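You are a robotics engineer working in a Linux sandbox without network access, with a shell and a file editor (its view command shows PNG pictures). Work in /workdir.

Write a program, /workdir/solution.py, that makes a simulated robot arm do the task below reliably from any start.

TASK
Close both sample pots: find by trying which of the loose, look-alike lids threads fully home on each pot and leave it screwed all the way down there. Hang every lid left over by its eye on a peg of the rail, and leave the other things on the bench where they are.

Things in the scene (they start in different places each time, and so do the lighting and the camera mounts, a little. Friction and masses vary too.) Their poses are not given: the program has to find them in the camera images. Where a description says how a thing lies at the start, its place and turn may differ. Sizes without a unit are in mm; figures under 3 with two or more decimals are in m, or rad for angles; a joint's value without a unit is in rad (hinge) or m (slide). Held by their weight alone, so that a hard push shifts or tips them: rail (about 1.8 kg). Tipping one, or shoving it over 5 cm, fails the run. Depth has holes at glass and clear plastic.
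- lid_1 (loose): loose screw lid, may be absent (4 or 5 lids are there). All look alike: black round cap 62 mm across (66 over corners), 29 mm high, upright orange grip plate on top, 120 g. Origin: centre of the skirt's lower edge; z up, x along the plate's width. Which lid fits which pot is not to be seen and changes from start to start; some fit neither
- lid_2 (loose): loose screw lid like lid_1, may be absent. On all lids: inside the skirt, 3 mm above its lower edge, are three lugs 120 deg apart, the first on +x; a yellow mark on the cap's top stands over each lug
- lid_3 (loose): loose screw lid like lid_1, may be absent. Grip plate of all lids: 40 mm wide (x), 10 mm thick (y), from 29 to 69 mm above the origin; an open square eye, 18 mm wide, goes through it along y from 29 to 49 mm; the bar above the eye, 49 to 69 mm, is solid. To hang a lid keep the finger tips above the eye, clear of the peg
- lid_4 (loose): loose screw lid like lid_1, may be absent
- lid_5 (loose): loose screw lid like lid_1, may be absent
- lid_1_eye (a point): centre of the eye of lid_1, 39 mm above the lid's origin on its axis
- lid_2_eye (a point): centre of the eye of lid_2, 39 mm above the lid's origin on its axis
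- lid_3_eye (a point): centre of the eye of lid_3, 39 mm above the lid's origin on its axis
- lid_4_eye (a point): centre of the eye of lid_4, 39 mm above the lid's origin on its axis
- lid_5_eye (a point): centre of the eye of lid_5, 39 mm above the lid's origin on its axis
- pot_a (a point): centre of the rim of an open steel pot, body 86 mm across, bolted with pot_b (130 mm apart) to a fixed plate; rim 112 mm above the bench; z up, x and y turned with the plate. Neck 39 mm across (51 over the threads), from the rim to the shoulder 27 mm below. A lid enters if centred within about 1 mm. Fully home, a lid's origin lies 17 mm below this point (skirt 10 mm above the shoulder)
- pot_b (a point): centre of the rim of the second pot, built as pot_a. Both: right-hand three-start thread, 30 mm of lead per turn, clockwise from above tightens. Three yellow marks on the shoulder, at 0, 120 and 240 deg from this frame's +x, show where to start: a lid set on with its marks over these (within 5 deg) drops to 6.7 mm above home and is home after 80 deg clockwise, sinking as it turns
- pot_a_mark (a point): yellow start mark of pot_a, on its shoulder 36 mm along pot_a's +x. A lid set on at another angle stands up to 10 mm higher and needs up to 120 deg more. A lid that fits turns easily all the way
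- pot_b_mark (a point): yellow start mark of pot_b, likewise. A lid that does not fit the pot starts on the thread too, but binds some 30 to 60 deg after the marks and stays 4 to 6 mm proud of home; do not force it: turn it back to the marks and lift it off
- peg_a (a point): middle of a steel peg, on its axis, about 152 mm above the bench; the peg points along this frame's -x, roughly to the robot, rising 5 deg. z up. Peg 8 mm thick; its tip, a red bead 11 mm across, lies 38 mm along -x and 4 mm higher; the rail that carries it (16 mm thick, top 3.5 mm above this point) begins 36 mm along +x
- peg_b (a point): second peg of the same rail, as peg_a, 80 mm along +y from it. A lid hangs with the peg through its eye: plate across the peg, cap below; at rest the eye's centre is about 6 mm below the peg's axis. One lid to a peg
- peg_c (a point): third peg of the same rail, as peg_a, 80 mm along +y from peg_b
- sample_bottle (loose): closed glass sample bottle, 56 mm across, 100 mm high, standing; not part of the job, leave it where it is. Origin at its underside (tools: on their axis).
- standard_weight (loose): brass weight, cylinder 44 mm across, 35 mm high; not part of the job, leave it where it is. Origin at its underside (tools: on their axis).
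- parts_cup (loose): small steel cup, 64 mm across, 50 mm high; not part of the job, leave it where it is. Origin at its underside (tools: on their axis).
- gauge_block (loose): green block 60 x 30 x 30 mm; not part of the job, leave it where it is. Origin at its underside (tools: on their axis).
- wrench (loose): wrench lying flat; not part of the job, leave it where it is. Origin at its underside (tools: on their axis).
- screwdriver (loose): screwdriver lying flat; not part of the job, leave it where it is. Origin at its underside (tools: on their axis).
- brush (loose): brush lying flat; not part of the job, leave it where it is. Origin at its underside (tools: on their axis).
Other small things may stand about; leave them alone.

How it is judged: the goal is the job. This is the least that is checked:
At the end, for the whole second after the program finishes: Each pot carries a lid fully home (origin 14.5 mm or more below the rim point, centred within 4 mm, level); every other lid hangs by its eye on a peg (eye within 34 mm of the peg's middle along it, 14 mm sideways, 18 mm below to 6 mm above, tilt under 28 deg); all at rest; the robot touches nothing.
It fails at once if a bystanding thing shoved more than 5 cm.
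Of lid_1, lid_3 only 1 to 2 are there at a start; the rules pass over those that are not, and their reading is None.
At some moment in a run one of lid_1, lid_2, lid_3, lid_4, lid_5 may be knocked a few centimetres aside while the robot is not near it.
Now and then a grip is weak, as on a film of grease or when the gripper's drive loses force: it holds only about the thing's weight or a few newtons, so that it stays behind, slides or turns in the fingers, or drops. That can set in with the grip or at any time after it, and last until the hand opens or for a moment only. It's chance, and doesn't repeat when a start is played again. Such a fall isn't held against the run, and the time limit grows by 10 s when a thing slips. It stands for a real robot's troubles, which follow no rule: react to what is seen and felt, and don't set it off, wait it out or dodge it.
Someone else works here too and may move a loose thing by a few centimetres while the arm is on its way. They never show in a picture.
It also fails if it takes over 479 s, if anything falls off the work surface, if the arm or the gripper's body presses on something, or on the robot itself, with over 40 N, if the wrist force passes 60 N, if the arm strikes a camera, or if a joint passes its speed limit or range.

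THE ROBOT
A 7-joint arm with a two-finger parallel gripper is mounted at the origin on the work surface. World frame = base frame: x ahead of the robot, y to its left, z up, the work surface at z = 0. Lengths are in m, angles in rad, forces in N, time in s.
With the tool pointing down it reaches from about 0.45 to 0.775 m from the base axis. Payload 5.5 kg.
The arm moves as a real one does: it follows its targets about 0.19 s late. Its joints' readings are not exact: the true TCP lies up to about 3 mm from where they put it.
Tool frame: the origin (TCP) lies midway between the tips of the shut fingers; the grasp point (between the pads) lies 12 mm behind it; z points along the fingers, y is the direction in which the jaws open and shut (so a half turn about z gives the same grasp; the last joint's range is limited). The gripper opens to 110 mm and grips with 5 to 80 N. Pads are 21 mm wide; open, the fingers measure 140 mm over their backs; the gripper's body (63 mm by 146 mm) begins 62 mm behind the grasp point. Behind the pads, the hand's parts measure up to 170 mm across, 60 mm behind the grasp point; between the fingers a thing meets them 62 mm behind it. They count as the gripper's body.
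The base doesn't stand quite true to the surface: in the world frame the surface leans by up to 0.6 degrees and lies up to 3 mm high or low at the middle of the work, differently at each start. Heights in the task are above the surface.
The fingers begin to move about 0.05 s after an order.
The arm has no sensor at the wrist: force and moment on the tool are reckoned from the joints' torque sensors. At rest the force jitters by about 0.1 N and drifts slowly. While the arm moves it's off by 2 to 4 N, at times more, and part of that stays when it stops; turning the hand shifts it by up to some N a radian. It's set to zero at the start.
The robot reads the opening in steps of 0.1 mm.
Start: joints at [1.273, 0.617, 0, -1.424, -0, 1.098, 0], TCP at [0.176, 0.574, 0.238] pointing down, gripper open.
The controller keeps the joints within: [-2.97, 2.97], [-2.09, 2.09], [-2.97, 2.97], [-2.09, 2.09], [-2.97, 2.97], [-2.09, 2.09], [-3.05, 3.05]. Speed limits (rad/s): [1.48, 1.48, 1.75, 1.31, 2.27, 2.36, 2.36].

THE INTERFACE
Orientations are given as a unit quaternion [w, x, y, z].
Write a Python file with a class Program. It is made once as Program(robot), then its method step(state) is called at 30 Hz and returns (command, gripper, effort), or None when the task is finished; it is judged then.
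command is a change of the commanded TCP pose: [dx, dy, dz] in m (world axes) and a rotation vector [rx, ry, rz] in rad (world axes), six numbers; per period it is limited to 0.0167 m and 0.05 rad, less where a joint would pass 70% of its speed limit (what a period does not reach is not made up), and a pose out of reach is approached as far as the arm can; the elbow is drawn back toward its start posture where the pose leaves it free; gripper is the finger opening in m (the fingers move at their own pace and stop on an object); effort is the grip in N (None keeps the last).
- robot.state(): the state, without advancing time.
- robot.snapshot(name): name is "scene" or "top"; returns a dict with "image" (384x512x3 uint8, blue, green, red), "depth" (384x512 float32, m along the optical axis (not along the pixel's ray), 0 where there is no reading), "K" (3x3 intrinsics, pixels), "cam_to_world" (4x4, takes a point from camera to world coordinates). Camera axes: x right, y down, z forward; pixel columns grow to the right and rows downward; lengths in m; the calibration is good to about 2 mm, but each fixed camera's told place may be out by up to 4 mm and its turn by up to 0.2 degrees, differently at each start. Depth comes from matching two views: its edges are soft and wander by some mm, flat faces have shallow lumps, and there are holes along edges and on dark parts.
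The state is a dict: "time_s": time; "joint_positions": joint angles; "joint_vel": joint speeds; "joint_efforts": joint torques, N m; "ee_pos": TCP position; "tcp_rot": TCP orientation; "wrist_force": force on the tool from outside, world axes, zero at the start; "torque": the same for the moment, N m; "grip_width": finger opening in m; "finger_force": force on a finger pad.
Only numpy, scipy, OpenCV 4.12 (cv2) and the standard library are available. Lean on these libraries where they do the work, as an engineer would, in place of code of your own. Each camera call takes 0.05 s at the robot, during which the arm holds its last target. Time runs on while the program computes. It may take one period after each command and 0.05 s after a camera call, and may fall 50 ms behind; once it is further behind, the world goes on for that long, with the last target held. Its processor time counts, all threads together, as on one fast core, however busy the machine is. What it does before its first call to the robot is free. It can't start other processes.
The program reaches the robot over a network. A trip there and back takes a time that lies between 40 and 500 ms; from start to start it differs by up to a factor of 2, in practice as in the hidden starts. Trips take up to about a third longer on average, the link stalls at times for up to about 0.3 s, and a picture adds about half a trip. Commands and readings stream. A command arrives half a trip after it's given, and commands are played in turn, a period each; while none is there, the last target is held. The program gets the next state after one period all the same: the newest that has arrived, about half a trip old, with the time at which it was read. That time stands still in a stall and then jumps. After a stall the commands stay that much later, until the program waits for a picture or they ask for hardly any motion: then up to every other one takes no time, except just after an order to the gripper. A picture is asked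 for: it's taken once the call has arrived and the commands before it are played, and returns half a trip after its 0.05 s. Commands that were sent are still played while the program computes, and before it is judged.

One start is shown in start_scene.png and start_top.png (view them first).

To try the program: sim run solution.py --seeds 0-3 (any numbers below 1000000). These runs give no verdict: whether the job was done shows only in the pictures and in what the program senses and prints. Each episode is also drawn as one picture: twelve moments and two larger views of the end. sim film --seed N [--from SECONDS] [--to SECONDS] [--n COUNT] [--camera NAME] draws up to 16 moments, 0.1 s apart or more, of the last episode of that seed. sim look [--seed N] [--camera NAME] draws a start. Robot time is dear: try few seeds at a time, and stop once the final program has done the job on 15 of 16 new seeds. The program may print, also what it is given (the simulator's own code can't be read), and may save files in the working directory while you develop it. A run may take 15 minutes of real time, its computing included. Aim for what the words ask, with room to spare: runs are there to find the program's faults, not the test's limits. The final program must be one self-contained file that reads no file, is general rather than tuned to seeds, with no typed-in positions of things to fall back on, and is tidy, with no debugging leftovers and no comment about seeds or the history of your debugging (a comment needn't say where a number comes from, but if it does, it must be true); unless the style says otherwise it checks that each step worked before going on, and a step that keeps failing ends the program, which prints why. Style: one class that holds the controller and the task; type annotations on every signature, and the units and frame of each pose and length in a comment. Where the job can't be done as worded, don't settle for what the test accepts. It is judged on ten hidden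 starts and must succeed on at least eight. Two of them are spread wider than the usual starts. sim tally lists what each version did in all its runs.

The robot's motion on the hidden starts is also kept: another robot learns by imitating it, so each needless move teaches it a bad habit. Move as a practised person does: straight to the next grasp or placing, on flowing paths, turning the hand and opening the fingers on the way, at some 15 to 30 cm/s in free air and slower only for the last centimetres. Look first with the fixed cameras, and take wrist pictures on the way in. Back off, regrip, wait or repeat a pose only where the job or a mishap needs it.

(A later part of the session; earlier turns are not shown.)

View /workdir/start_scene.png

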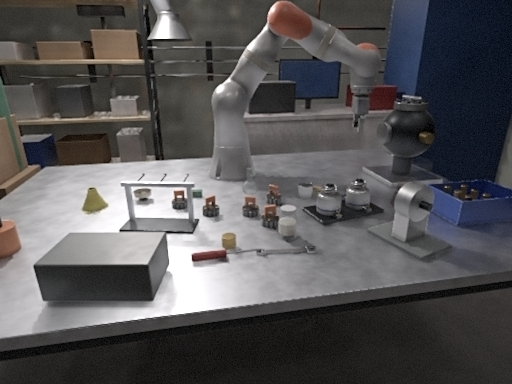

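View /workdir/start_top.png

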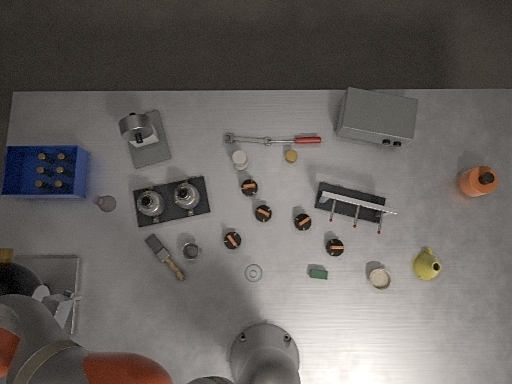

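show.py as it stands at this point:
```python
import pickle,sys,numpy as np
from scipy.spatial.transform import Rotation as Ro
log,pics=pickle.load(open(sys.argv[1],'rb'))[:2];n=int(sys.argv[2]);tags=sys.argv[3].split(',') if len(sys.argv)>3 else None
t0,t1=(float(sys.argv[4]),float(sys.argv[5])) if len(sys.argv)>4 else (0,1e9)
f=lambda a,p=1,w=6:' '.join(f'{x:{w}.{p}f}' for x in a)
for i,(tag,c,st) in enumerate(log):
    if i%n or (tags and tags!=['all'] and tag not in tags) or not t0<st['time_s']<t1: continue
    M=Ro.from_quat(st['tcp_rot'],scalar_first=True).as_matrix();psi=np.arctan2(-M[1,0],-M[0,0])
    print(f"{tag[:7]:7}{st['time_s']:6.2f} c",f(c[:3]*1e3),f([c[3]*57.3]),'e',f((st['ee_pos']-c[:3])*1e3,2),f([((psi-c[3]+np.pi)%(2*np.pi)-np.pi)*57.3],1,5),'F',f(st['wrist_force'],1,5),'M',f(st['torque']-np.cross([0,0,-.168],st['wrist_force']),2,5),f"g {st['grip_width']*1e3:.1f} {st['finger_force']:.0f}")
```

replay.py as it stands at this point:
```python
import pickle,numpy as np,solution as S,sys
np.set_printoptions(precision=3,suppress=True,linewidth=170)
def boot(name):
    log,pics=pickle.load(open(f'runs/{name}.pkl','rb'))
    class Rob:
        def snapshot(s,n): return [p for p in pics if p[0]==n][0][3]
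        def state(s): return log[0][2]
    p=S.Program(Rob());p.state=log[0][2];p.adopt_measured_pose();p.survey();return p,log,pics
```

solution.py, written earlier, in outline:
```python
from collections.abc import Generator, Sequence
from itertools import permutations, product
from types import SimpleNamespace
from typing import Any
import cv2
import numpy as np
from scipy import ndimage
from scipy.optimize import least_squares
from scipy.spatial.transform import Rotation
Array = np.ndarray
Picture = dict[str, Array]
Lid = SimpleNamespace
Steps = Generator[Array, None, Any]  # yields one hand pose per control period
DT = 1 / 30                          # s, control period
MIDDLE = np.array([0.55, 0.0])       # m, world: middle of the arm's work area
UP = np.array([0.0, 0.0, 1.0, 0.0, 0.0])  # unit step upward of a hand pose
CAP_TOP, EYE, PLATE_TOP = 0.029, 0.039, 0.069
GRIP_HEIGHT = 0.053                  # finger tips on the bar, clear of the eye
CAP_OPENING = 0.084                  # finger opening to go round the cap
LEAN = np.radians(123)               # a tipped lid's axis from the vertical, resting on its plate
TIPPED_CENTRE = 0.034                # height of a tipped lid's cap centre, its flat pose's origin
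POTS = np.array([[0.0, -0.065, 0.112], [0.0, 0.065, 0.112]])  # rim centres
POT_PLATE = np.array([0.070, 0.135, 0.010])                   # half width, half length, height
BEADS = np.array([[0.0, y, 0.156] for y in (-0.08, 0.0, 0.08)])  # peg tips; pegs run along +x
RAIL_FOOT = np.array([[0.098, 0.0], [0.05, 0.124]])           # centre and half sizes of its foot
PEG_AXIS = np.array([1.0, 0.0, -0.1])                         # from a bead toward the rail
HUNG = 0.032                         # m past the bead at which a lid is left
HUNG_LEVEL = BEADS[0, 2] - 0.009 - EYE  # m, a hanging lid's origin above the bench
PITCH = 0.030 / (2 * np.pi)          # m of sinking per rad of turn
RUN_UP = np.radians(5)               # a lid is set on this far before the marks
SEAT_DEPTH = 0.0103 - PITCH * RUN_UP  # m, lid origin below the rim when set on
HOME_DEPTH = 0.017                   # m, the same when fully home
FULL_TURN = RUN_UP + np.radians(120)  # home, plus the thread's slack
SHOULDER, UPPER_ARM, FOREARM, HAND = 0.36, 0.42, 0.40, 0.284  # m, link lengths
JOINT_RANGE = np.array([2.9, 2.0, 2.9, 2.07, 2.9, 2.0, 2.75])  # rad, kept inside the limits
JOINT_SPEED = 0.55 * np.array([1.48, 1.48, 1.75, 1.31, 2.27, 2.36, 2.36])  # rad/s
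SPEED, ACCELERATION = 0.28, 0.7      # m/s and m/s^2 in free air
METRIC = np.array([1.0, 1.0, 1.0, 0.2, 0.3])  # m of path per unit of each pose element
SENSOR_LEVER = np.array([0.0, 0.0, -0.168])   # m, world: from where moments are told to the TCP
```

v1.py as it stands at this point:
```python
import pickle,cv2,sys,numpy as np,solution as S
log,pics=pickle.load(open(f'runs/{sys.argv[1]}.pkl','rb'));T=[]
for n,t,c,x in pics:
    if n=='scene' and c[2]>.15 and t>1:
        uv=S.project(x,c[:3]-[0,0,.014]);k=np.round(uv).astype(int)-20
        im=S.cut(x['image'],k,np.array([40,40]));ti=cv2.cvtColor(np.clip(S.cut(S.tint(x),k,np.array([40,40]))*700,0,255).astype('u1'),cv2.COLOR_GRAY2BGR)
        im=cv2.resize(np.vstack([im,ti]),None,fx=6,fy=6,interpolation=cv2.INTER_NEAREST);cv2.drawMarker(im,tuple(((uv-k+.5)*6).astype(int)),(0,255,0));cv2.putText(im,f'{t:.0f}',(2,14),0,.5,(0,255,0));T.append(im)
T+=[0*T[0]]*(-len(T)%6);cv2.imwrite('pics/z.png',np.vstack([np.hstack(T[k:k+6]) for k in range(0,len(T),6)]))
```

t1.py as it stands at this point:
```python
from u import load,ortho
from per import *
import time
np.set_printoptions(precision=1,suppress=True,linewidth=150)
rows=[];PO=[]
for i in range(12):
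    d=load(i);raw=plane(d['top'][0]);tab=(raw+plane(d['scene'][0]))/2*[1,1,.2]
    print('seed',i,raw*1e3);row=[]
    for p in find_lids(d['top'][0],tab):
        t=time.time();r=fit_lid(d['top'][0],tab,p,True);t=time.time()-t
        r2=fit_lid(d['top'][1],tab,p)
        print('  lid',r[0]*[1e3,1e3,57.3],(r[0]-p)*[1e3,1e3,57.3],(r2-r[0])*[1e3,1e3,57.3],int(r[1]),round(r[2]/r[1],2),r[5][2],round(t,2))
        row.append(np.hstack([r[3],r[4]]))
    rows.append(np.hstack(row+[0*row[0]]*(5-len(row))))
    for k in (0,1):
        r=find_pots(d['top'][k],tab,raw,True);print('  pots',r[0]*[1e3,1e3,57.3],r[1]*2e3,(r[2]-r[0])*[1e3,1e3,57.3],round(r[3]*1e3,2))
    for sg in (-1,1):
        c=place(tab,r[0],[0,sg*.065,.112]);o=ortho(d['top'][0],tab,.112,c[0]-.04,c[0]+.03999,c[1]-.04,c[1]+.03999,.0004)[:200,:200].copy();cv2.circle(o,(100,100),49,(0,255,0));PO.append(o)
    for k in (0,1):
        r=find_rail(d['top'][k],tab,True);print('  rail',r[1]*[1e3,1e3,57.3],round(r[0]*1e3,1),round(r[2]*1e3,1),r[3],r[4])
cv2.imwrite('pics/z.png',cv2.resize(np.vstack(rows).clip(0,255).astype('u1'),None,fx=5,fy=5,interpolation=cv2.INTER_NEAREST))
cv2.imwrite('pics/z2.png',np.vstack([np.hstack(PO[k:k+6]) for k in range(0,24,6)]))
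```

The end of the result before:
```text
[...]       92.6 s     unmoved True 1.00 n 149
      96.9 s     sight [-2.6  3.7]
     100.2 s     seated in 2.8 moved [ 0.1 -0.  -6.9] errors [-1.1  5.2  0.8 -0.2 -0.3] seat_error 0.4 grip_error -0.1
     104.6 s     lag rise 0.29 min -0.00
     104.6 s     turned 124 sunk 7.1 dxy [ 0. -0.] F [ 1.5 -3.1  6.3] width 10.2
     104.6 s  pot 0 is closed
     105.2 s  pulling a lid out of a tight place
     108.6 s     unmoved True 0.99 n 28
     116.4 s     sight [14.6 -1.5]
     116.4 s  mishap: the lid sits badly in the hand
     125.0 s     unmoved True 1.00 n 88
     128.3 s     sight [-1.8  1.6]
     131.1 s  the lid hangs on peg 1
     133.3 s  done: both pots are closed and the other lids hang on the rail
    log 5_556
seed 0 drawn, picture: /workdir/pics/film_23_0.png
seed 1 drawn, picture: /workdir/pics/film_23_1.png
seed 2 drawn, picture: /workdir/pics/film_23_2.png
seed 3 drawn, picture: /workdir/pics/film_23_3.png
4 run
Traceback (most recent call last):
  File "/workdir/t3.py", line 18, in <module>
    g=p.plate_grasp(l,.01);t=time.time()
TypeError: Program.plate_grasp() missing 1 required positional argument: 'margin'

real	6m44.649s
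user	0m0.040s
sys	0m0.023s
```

```bash
cd /workdir; cat > v1.py <<'E'
import pickle,cv2,sys,numpy as np,solution as S
T=[]
for nm in sys.argv[1:]:
  log,pics=pickle.load(open(f'runs/{nm}.pkl','rb'));k0=0
  for n,t,c,x in pics:
    w=[s['grip_width'] for _,_,s in log if s['time_s']<=t+.6][-1]
    if n=='scene' and c[2]>.15 and t>1 and w<.013 and not(nm=='6_497' and t>90):
        uv=S.project(x,c[:3]-[0,0,.014]);k=np.round(uv).astype(int)-18
        im=S.cut(x['image'],k,np.array([36,36]));ti=cv2.cvtColor(np.clip(S.cut(S.tint(x),k,np.array([36,24]))*700,0,255).astype('u1'),cv2.COLOR_GRAY2BGR)
        im=cv2.resize(np.vstack([im,ti]),None,fx=6,fy=6,interpolation=cv2.INTER_NEAREST);cv2.putText(im,f'{nm} {t:.0f}',(2,14),0,.5,(0,255,0));T.append(im)
T+=[0*T[0]]*(-len(T)%8);cv2.imwrite('pics/z.png',np.vstack([np.hstack(T[k:k+8]) for k in range(0,len(T),8)]))
E
python3 v1.py 3_542 4_499 6_497 5_556; python3 - <<'E'
import pickle,cv2,numpy as np
log,pics=pickle.load(open('runs/6_497.pkl','rb'))
T=[x['image'][100:330,100:440] for n,t,c,x in pics if n=='top' and t<80]
T+=[0*T[0]]*(len(T)%2)
cv2.imwrite('pics/z2.png',cv2.resize(np.vstack([np.hstack(T[k:k+2]) for k in range(0,len(T),2)]),None,fx=2.3,fy=2.3))
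E
```

View /workdir/pics/z.png

View /workdir/pics/z2.png

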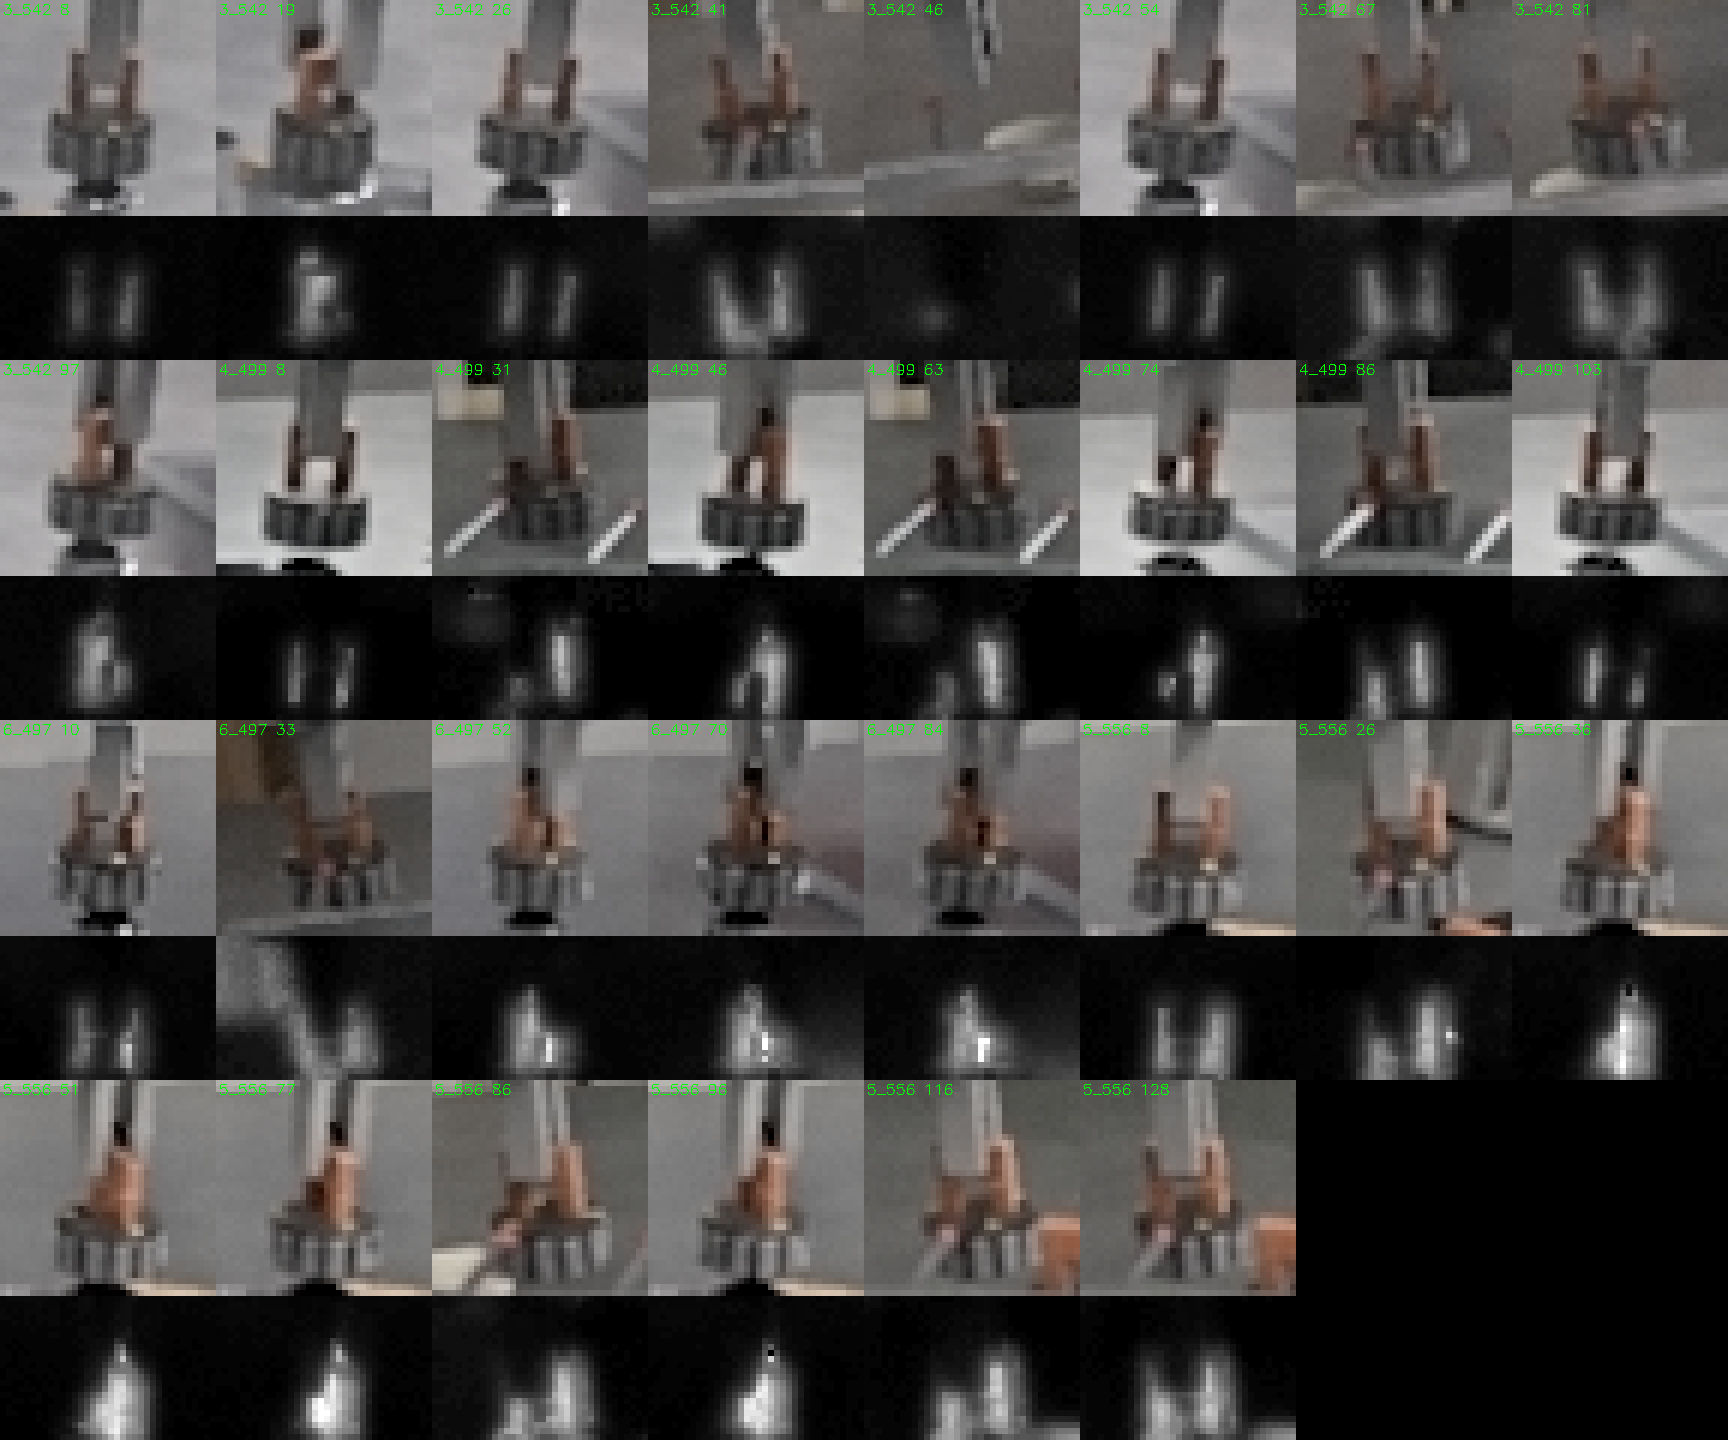

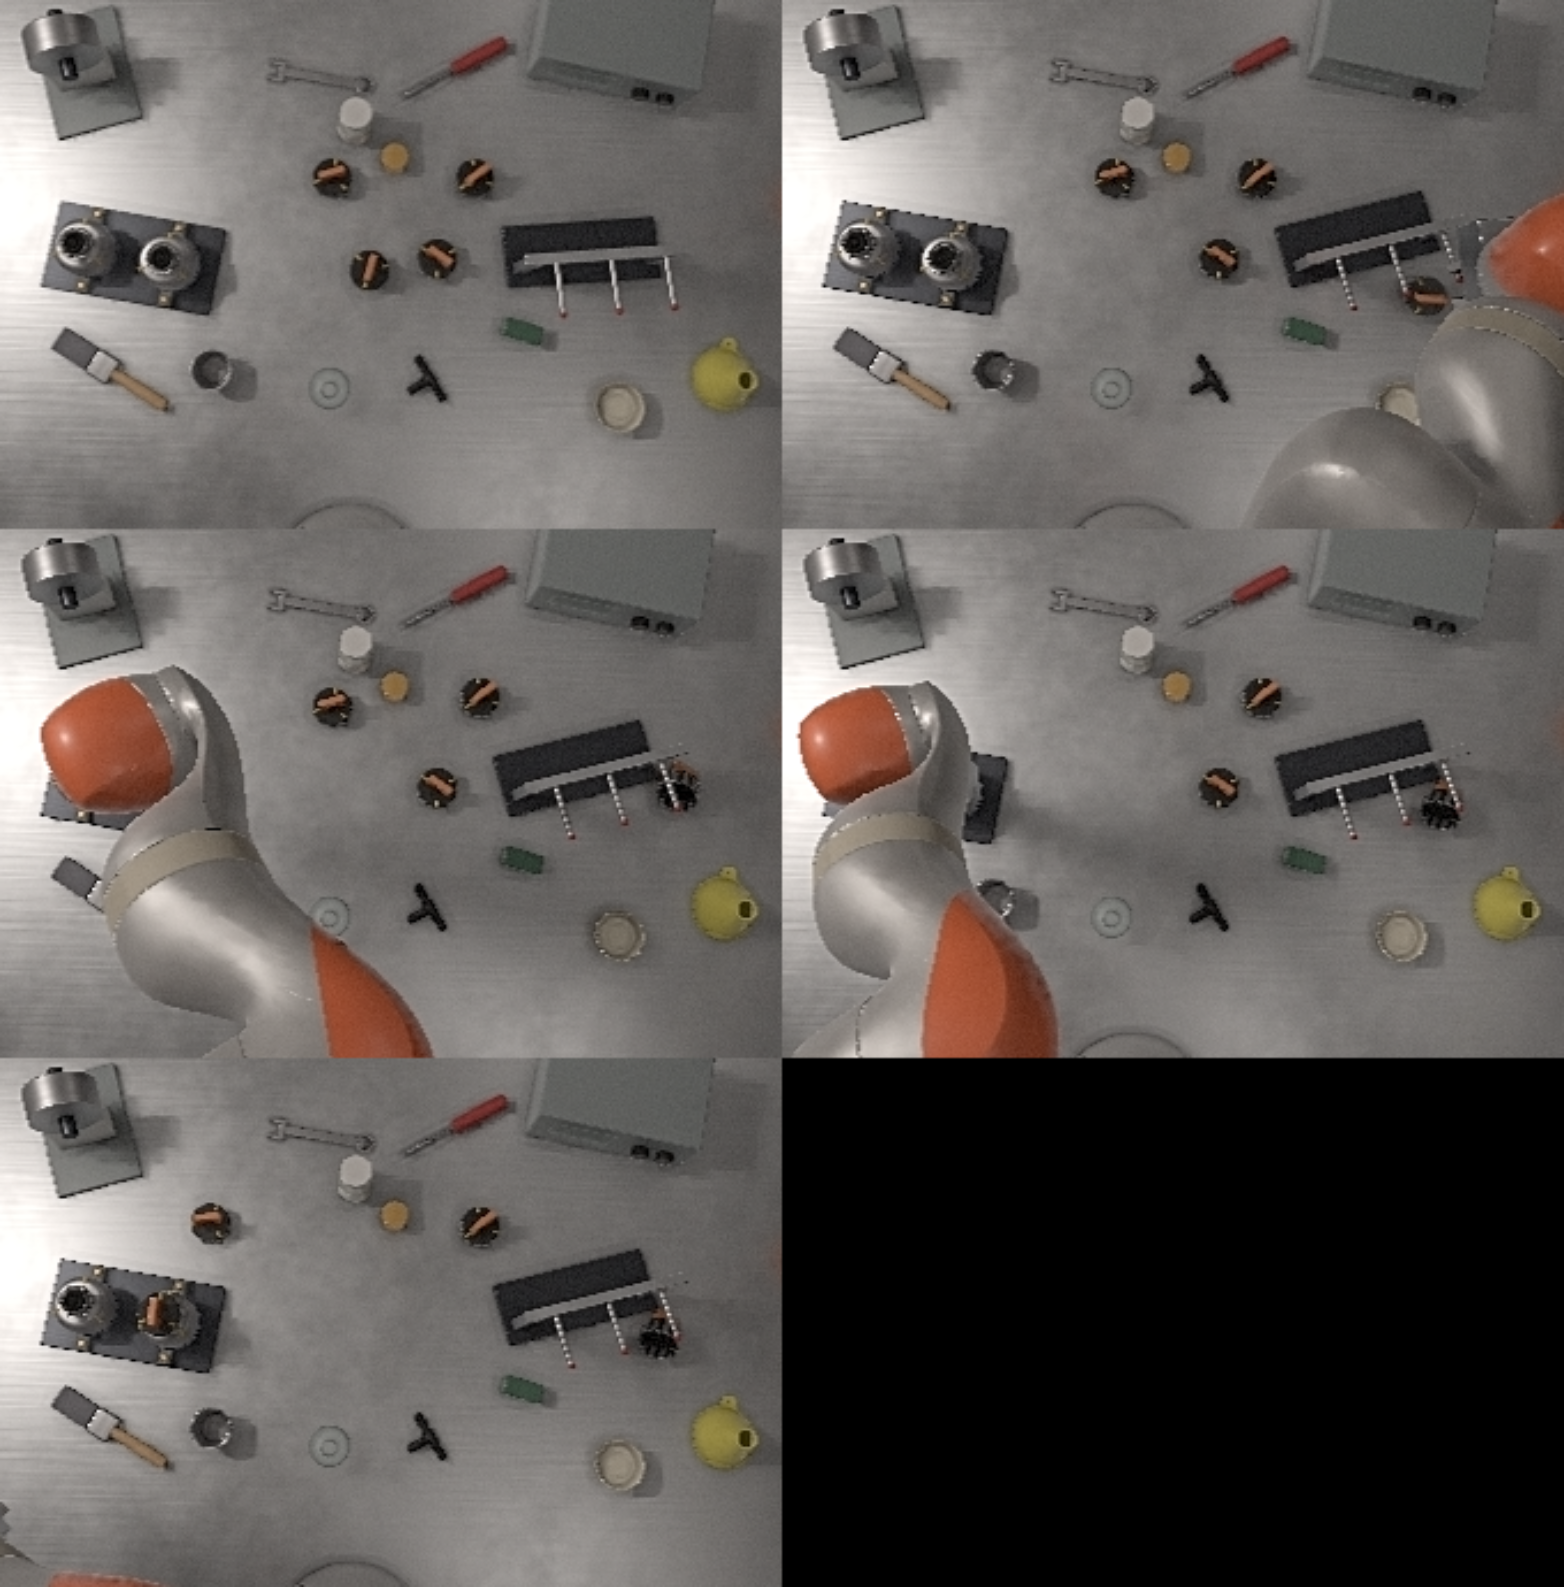

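```bash
cd /workdir; python3 show.py runs/6_497.pkl 3 all 33.8 36.8|cut -c1-150
cat > t6.py <<'E'
from replay import *
import cv2,time
from scipy.optimize import least_squares
from solution import *
def layers_for(scene,bench,pose,level,dl,df):
    cam=scene['cam_to_world'][:3,3];fx,fy=np.sign(own_frame(pose,cam))
    def finger(s): return box((-.0105,.0105),sorted((s*.005,s*.018)),(GRIP_HEIGHT,.11))
    face=[p[p[:,1]*fy>0] for p in PLATE_PARTS]
    L=[([finger(-fy)],df),([CAP],dl),([CAP[CAP[:,2]>0]],dl),(PLATE_PARTS,dl),(face,dl),([finger(fy)],df)]
    return [[place(bench,pose,p+[0,0,level])+d for p in parts] for parts,d in L]
def fit(scene,ref,bench,pose,level,shift,front,init):
    eye=place(bench,pose,[0,0,level+EYE]);cam=scene['cam_to_world'][:3,3]
    side=np.r_[heading(azimuth(eye-cam)-np.pi/2),0];B=np.array([side,[0,0,1]])*1e-3
    rates=np.column_stack([project(scene,eye+d)-project(scene,eye) for d in B]);x0=np.linalg.solve(rates,shift);xi=np.linalg.solve(rates,init)
    corner,size=window(scene,place(bench,pose,np.vstack([CAP,PLATE])+[0,0,level])+xi@B,3)
    ok=draw(scene,[[p+x0@B for p in front]],corner,size,.5)[...,0]>.85 if front else np.ones(size[::-1],bool)
    M=np.array([[.33,.33,.33],[0,-2,2],[-1,1,0]]).T
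    im=cut(scene['image'],corner,size).astype(float);bg=cut(ref['image'],corner,size).astype(float)
    seen=im@M;back=bg@M
    def res(x,full=False):
        x=x-100;sh=draw(scene,layers_for(scene,bench,pose,level,x[:2]@B,x[2:]@B),corner,size,.25).astype(float);out=[]
        soft=cv2.GaussianBlur(sh,(0,0),.9)
        for c in range(3):
            h=sh if c==0 else soft
            A=np.concatenate([h,h[...,:1]*back[...,c:c+1]/50],-1)
            co=np.linalg.lstsq(A[ok],seen[ok][:,c],rcond=1e-3)[0];out.append(A@co)
        out=np.stack(out,-1)
        if full: return im,out@np.linalg.inv(M)*ok[...,None]
        return np.r_[(out-seen)[ok].ravel(),3*(x[:2]-x[2:])]
    r=min((least_squares(res,np.r_[s,s]+100,diff_step=4e-3,max_nfev=10,ftol=1e-3,x_scale=1) for s in (xi,x0)),key=lambda r:r.cost)
    return r.x-100-np.r_[x0,x0],xi-x0,res(r.x,True)
T=[]
for nm in sys.argv[1:]:
    p,log,pics=boot(nm);ref=pics[1][3];bs=bead_shift(ref,place(p.bench,p.rail,BEADS));print(nm,bs,p.scene_shift)
    for n,t,c,x in pics:
        st=[s for _,_,s in log if s['time_s']>t+.15]
        if not st: continue
        st=st[0]
        if not(n=='scene' and c[2]>.16 and t>1 and st['grip_width']<.013 and not(nm=='6_497' and t>90)): continue
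        d=st['ee_pos']-c[:3];rail=c[1]<0
        cands=[place(p.bench,p.rail,b-.052*PEG_AXIS-[0,0,EYE]) for b in BEADS] if rail else [p.rim(k,.02) for k in (0,1)]
        o=min(cands,key=lambda q:np.linalg.norm(q[:2]-c[:2]))+d;level=c[2]+d[2]-GRIP_HEIGHT-bench_height(p.bench,o);pose=np.r_[o[:2]+level*p.bench[:2],c[3]]
        sh=bs if rail else p.scene_shift
        Ls=layers_for(x,p.bench,pose,level,0,0);init,m=plate_shift(x,[Ls[3],Ls[5]],sh,4)
        front=[place(p.bench,p.rail,box((-.006,.075),(y-.006,y+.006),(.148,.162))) for y in BEADS[:,1]]+[place(p.bench,p.rail,box((.074,.09),(-.124,.124),(.14,.156)))] if rail else []
        t0=time.time();r,xi,(a,b)=fit(x,ref,p.bench,pose,level,sh,front,init)
        print('  ',round(t),'rail' if rail else 'pot ',round(c[3]*57.3),r.round(1),'tint',xi.round(1),round(m,2),round(time.time()-t0,2))
        im=np.zeros((72,34,3));im[:a.shape[0],:a.shape[1]]=a[:36,:34];im[36:36+a.shape[0],:a.shape[1]]=b;T.append(cv2.resize(im.clip(0,255).astype('u1'),None,fx=5,fy=5,interpolation=0))
T+=[0*T[0]]*(-len(T)%10);cv2.imwrite('pics/z.png',np.vstack([np.hstack(T[k:k+10]) for k in range(0,len(T),10)]))
E
python3 t6.py 3_542 4_499 6_497 5_556
```

View /workdir/pics/z.png

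```text
hang    33.82 c  405.2 -454.1  173.7   94.6 e -32.94  -0.97  -0.46  -0.0 F  -1.5   0.3  -0.8 M -0.06 -0.22 -0.02 g 9.9 20
hang    33.93 c  405.2 -454.1  173.7   94.6 e -24.78  -1.35   0.78  -0.0 F  -1.4  -0.9  -1.2 M  0.16 -0.28  0.05 g 9.9 20
hang    34.02 c  405.2 -454.1  173.7   94.6 e -16.74  -1.13   0.91  -0.0 F  -4.8  -1.7  -3.1 M  0.09  0.29  0.04 g 9.9 20
hang    34.13 c  406.0 -454.0  173.6   94.6 e  -8.84  -0.66   0.48  -0.0 F  -0.4  -1.3  -2.5 M  0.16  0.13  0.05 g 9.9 20
hang    34.23 c  408.5 -453.8  173.4   94.6 e  -6.62  -0.47   0.41   0.0 F  -1.2  -1.5  -3.1 M  0.17  0.07  0.06 g 9.9 20
hang    34.33 c  411.0 -453.6  173.1   94.6 e  -7.15  -0.53   0.50   0.0 F  -1.5  -1.3  -3.3 M  0.14  0.09  0.03 g 9.9 20
hang    34.43 c  413.4 -453.4  172.9   94.6 e  -8.92  -0.70   0.69  -0.0 F  -1.6  -1.2  -3.4 M  0.12  0.09  0.03 g 9.9 20
hang    34.47 c  413.6 -453.4  172.9   94.6 e  -8.95  -0.73   0.70  -0.0 F  -1.6  -1.3  -3.5 M  0.13  0.08  0.04 g 9.9 20
hang    34.62 c  414.2 -453.4  172.8   94.6 e  -8.95  -0.69   0.72  -0.0 F  -2.3  -1.1  -3.5 M  0.10  0.02  0.02 g 9.9 20
hang    34.73 c  415.8 -453.2  172.6   94.6 e  -8.95  -0.70   0.72  -0.0 F  -1.8  -1.2  -3.9 M  0.11  0.04  0.02 g 9.9 20
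hang    34.84 c  417.3 -453.1  172.5   94.6 e  -8.95  -0.68   0.70  -0.0 F  -2.3  -1.3  -3.7 M  0.18 -0.05  0.06 g 9.9 20
hang    34.93 c  418.5 -453.0  172.4   94.6 e  -8.84  -0.68   0.68  -0.0 F  -2.4  -1.7  -4.1 M  0.24 -0.05  0.07 g 9.9 20
hang    35.03 c  420.4 -452.8  172.2   94.6 e  -8.85  -0.67   0.69  -0.0 F  -2.1  -1.5  -4.1 M  0.20 -0.07  0.06 g 9.9 20
hang    35.12 c  421.5 -452.8  172.1   94.6 e  -8.95  -0.67   0.70  -0.0 F  -2.2  -1.3  -4.2 M  0.18 -0.09  0.05 g 9.9 20
hang    35.24 c  422.5 -452.7  172.0   94.6 e  -8.95  -0.67   0.68  -0.0 F  -2.2  -1.3  -4.1 M  0.18 -0.02  0.06 g 9.9 20
hang    35.33 c  423.6 -452.6  171.9   94.6 e  -8.95  -0.67   0.68  -0.0 F  -1.7  -1.3  -4.5 M  0.18  0.03  0.05 g 9.9 20
hang    35.43 c  425.0 -452.5  171.8   94.6 e  -8.95  -0.66   0.68  -0.0 F  -1.8  -1.7  -4.7 M  0.29 -0.01  0.08 g 9.9 20
hang    35.53 c  426.3 -452.4  171.6   94.6 e  -8.95  -0.65   0.66  -0.0 F  -1.9  -1.3  -4.9 M  0.24 -0.03  0.07 g 9.9 20
hang    35.64 c  428.0 -452.2  171.5   94.6 e  -8.96  -0.63   0.64  -0.0 F  -1.0  -1.2  -5.3 M  0.28  0.07  0.09 g 9.9 20
hang    35.73 c  429.3 -452.1  171.3   94.6 e  -8.96  -0.61   0.65  -0.0 F  -0.6  -1.0  -5.1 M  0.23  0.06  0.08 g 9.9 20
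hang    35.83 c  430.5 -452.0  171.2   94.6 e  -8.95  -0.63   0.69  -0.0 F  -0.2  -0.6  -4.2 M  0.15  0.10  0.04 g 9.9 20
hang    35.93 c  432.4 -451.9  170.8   94.6 e  -9.71  -0.72   1.01  -0.0 F   0.1  -0.9  -3.7 M  0.20  0.11  0.07 g 9.9 20
hang    36.03 c  438.8 -451.4  169.3   94.6 e -14.79  -1.15   2.43  -0.0 F   0.1  -0.5  -3.1 M  0.12  0.05  0.04 g 9.9 20
hang    36.13 c  445.6 -450.8  167.7   94.6 e -20.24  -1.60   3.94  -0.0 F  -0.3  -0.5  -2.5 M  0.11 -0.08  0.04 g 9.9 20
hang    36.22 c  451.2 -450.3  166.3   94.6 e -24.67  -1.98   5.21  -0.0 F  -0.1  -0.5  -2.3 M  0.12 -0.10  0.04 g 9.9 20
hang    36.33 c  452.1 -450.3  166.1   94.6 e -23.82  -1.92   5.26  -0.0 F  -0.2  -0.3  -2.0 M  0.06 -0.13  0.03 g 9.9 20
hang    36.44 c  452.1 -450.3  166.1   94.6 e -22.39  -1.80   5.11  -0.0 F  -1.1  -0.4  -1.6 M  0.08 -0.27  0.04 g 9.9 20
hang    36.54 c  452.1 -450.3  166.1   94.6 e -20.35  -1.68   4.74  -0.0 F  -1.3  -0.7  -1.3 M  0.13 -0.25  0.05 g 9.9 20
leave   36.64 c  452.1 -450.3  166.1   94.6 e -16.04  -1.35   3.78  -0.0 F  -1.3  -1.2  -1.5 M  0.25 -0.27  0.09 g 9.9 20
leave   36.73 c  452.1 -450.3  166.1   94.6 e -10.98  -1.08   2.55  -0.0 F  -2.9  -2.2  -0.2 M  0.04  0.01  0.00 g 9.9 20
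   0.0 s  4 lids found
3_542 [-0.1 -3.2] [-0.58 -2.84]
   8 pot  54 [-2.2 -3.3 -0.2 -2.4] tint [-2.5 -0.3] 0.93 0.51
   26 pot  54 [ 0.3 -2.4  1.1 -2. ] tint [-0.6  1.3] 0.94 0.62
   41 rail 92 [-2.1 -5.2 -0.2 -4.3] tint [-0.6 -5.4] 0.83 0.59
   54 pot  54 [ 0.4 -1.6  1.1 -1. ] tint [-0.6  1.6] 0.95 0.58
   67 rail 92 [-2.  -3.3  1.  -1.8] tint [-0.8 -1.8] 0.85 0.62
   81 rail 105 [ -6.2  -9.    0.5 -18.5] tint [-4.6 -8.8] 0.38 0.69
   97 pot  114 [ 0.8 -2.9  2.5  0.7] tint [0.2 0.2] 0.9 0.54
   0.0 s  4 lids found
4_499 [-1.8  0.2] [-2.32  0.64]
   8 pot  81 [3.9 2.3 1.8 2.3] tint [4.  4.5] 0.9 0.27
   31 rail 71 [0.7 1.4 2.6 0.2] tint [1.6 6.4] 0.82 0.28
   46 pot  21 [ 4.6  0.4 -0.3  2.8] tint [2.9 4.8] 0.85 0.37
   63 rail -109 [ 0.9 -1.8 -1.9 -1.6] tint [-0.6  0.4] 0.84 0.24
   74 pot  21 [1.7 2.1 0.1 0.9] tint [-0.2  6.7] 0.88 0.31
   86 rail 71 [-1.9 -1.3 -2.5  0.7] tint [-2.1 -0.6] 0.87 0.43
   103 pot  81 [2.  1.5 2.5 1.5] tint [2.6 3.5] 0.91 0.33
   0.0 s  4 lids found
6_497 [ 1.3 -0.1] [ 0.767 -0.167]
   10 pot  56 [-6.1 -2.5 -3.6 -0.3] tint [-6.6 -2.1] 0.88 0.5
   33 rail 95 [ 0.7 -3.9  4.   0.5] tint [ 2.9 -3.9] 0.72 0.5
   52 pot  116 [-2.5 -2.3  4.5 -0.4] tint [-1.4  1.2] 0.89 0.49
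   70 pot  116 [-0.1 -2.6  4.2  1.1] tint [0.3 2.1] 0.88 0.41
   84 pot  116 [ 0.5 -3.   3.8  2.9] tint [0.6 2.1] 0.84 0.47
   0.0 s  5 lids found
5_556 [1.  0.8] [0.971 1.057]
   8 pot  70 [-4.8 -0.3 -4.   2.9] tint [-5.8  1. ] 0.86 0.46
   26 rail 75 [2.2 0.6 1.1 3.1] tint [ 1.6 -0.8] 0.76 0.36
   36 pot  10 [-2.2 -0.3 -7.5  3. ] tint [-4.2  2.5] 0.88 0.47
   51 pot  10 [ 0.7 -1.1 -7.2  2.6] tint [-2.   0.8] 0.88 0.44
   77 pot  10 [ 0.2 -0.2 -5.6  3.3] tint [-2.2  3.7] 0.87 0.3
   86 rail 75 [ 3.6 -0.6  3.2  3.1] tint [2.6 0.4] 0.79 0.38
   96 pot  10 [-0.2 -0.  -6.   3.4] tint [-2.9  4. ] 0.89 0.45
   116 rail 75 [ 2.5 -0.9  2.3  3.8] tint [ 2.2 -0.9] 0.79 0.33
   128 rail 75 [-0.1 -0.8  2.4  4.1] tint [-0.1 -1.1] 0.83 0.42
```

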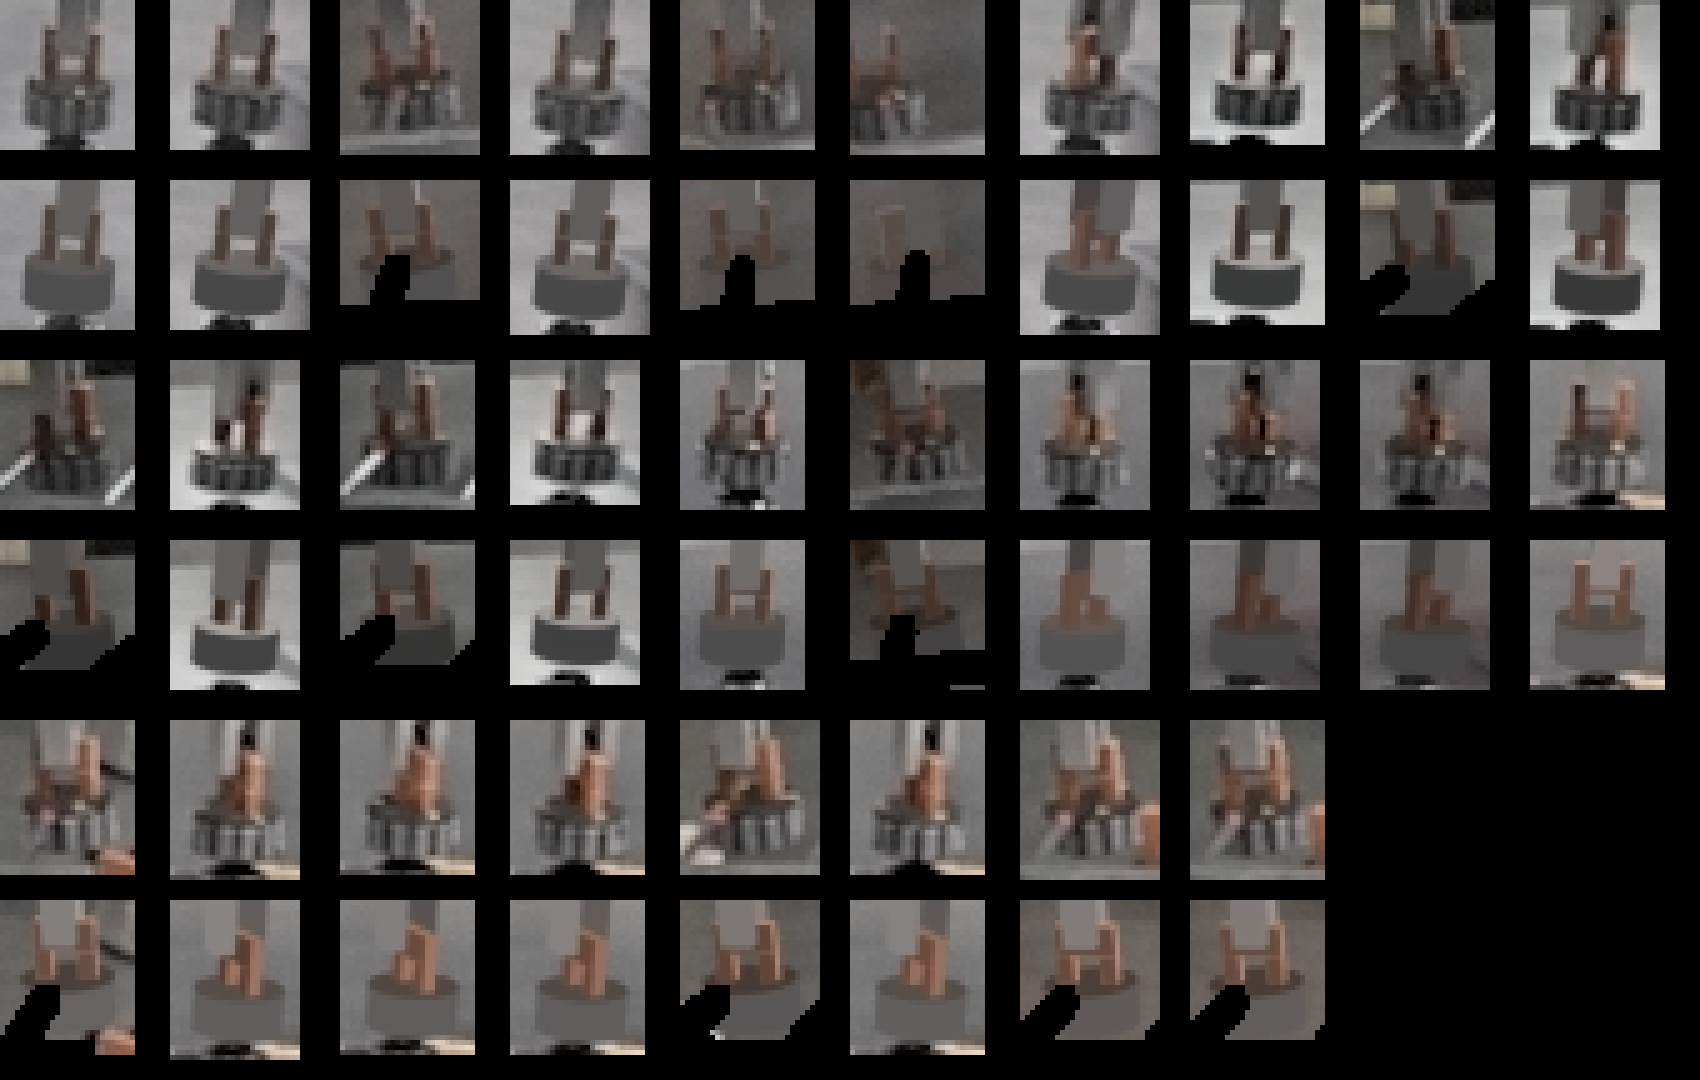

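```bash
cd /workdir; cat > t7.py <<'E'
import pickle,numpy as np,sys,cv2,solution as S
from itertools import groupby
rows=[]
for nm in sys.argv[1:]:
    log,pics=pickle.load(open(f'runs/{nm}.pkl','rb'))
    for i in range(1,len(log)):
        if log[i][0]=='leave' and log[i-1][0]=='hang':
            c=log[i][1];d=S.heading(c[3]+np.pi/2);d*=np.sign(d[0]);lat=np.array([-d[1],d[0]]);R=S.orientation(c);P=[]
            for tag,_,st in log[i-130:i+10]:
                a=(st['ee_pos'][:2]-c[:2])@d*1e3+32
                r=(S.Rotation.from_quat(st['tcp_rot'],scalar_first=True)*R.inv()).as_rotvec()
                if a>-53 and abs((st['ee_pos'][:2]-c[:2])@lat)<.006: P.append([a,-st['wrist_force'][:2]@d,st['wrist_force'][2],r[:2]@lat*1e4,r[:2]@d*1e4])
            P=np.array(P);im=np.full((220,450,3),255,'u1');P[:,1:3]-=P[np.argmax(P[:,0]>-50),1:3]
            for y in range(-6,7,2): cv2.line(im,(0,110-y*15),(450,110-y*15),(220,220,220) if y else (120,120,120))
            for a in(-38,-10,0): cv2.line(im,((a+55)*5,0),((a+55)*5,220),(200,200,200))
            for k,col in zip((1,2,3,4),((255,0,0),(0,160,0),(0,0,255),(200,0,200))): cv2.polylines(im,[np.c_[(P[:,0]+55)*5,110-P[:,k]*15].astype('i4')],False,col)
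            cv2.putText(im,f"{nm} {log[i][2]['time_s']:.0f}",(2,14),0,.5,(0,0,0));rows.append(im)
rows+=[rows[0]*0]*(-len(rows)%4);cv2.imwrite('pics/z.png',np.vstack([np.hstack(rows[k:k+4]) for k in range(0,len(rows),4)]))
E
python3 t7.py 1_499 3_542 4_499 6_497 5_556
```

View /workdir/pics/z.png

View /workdir/pics/film_23_0.png

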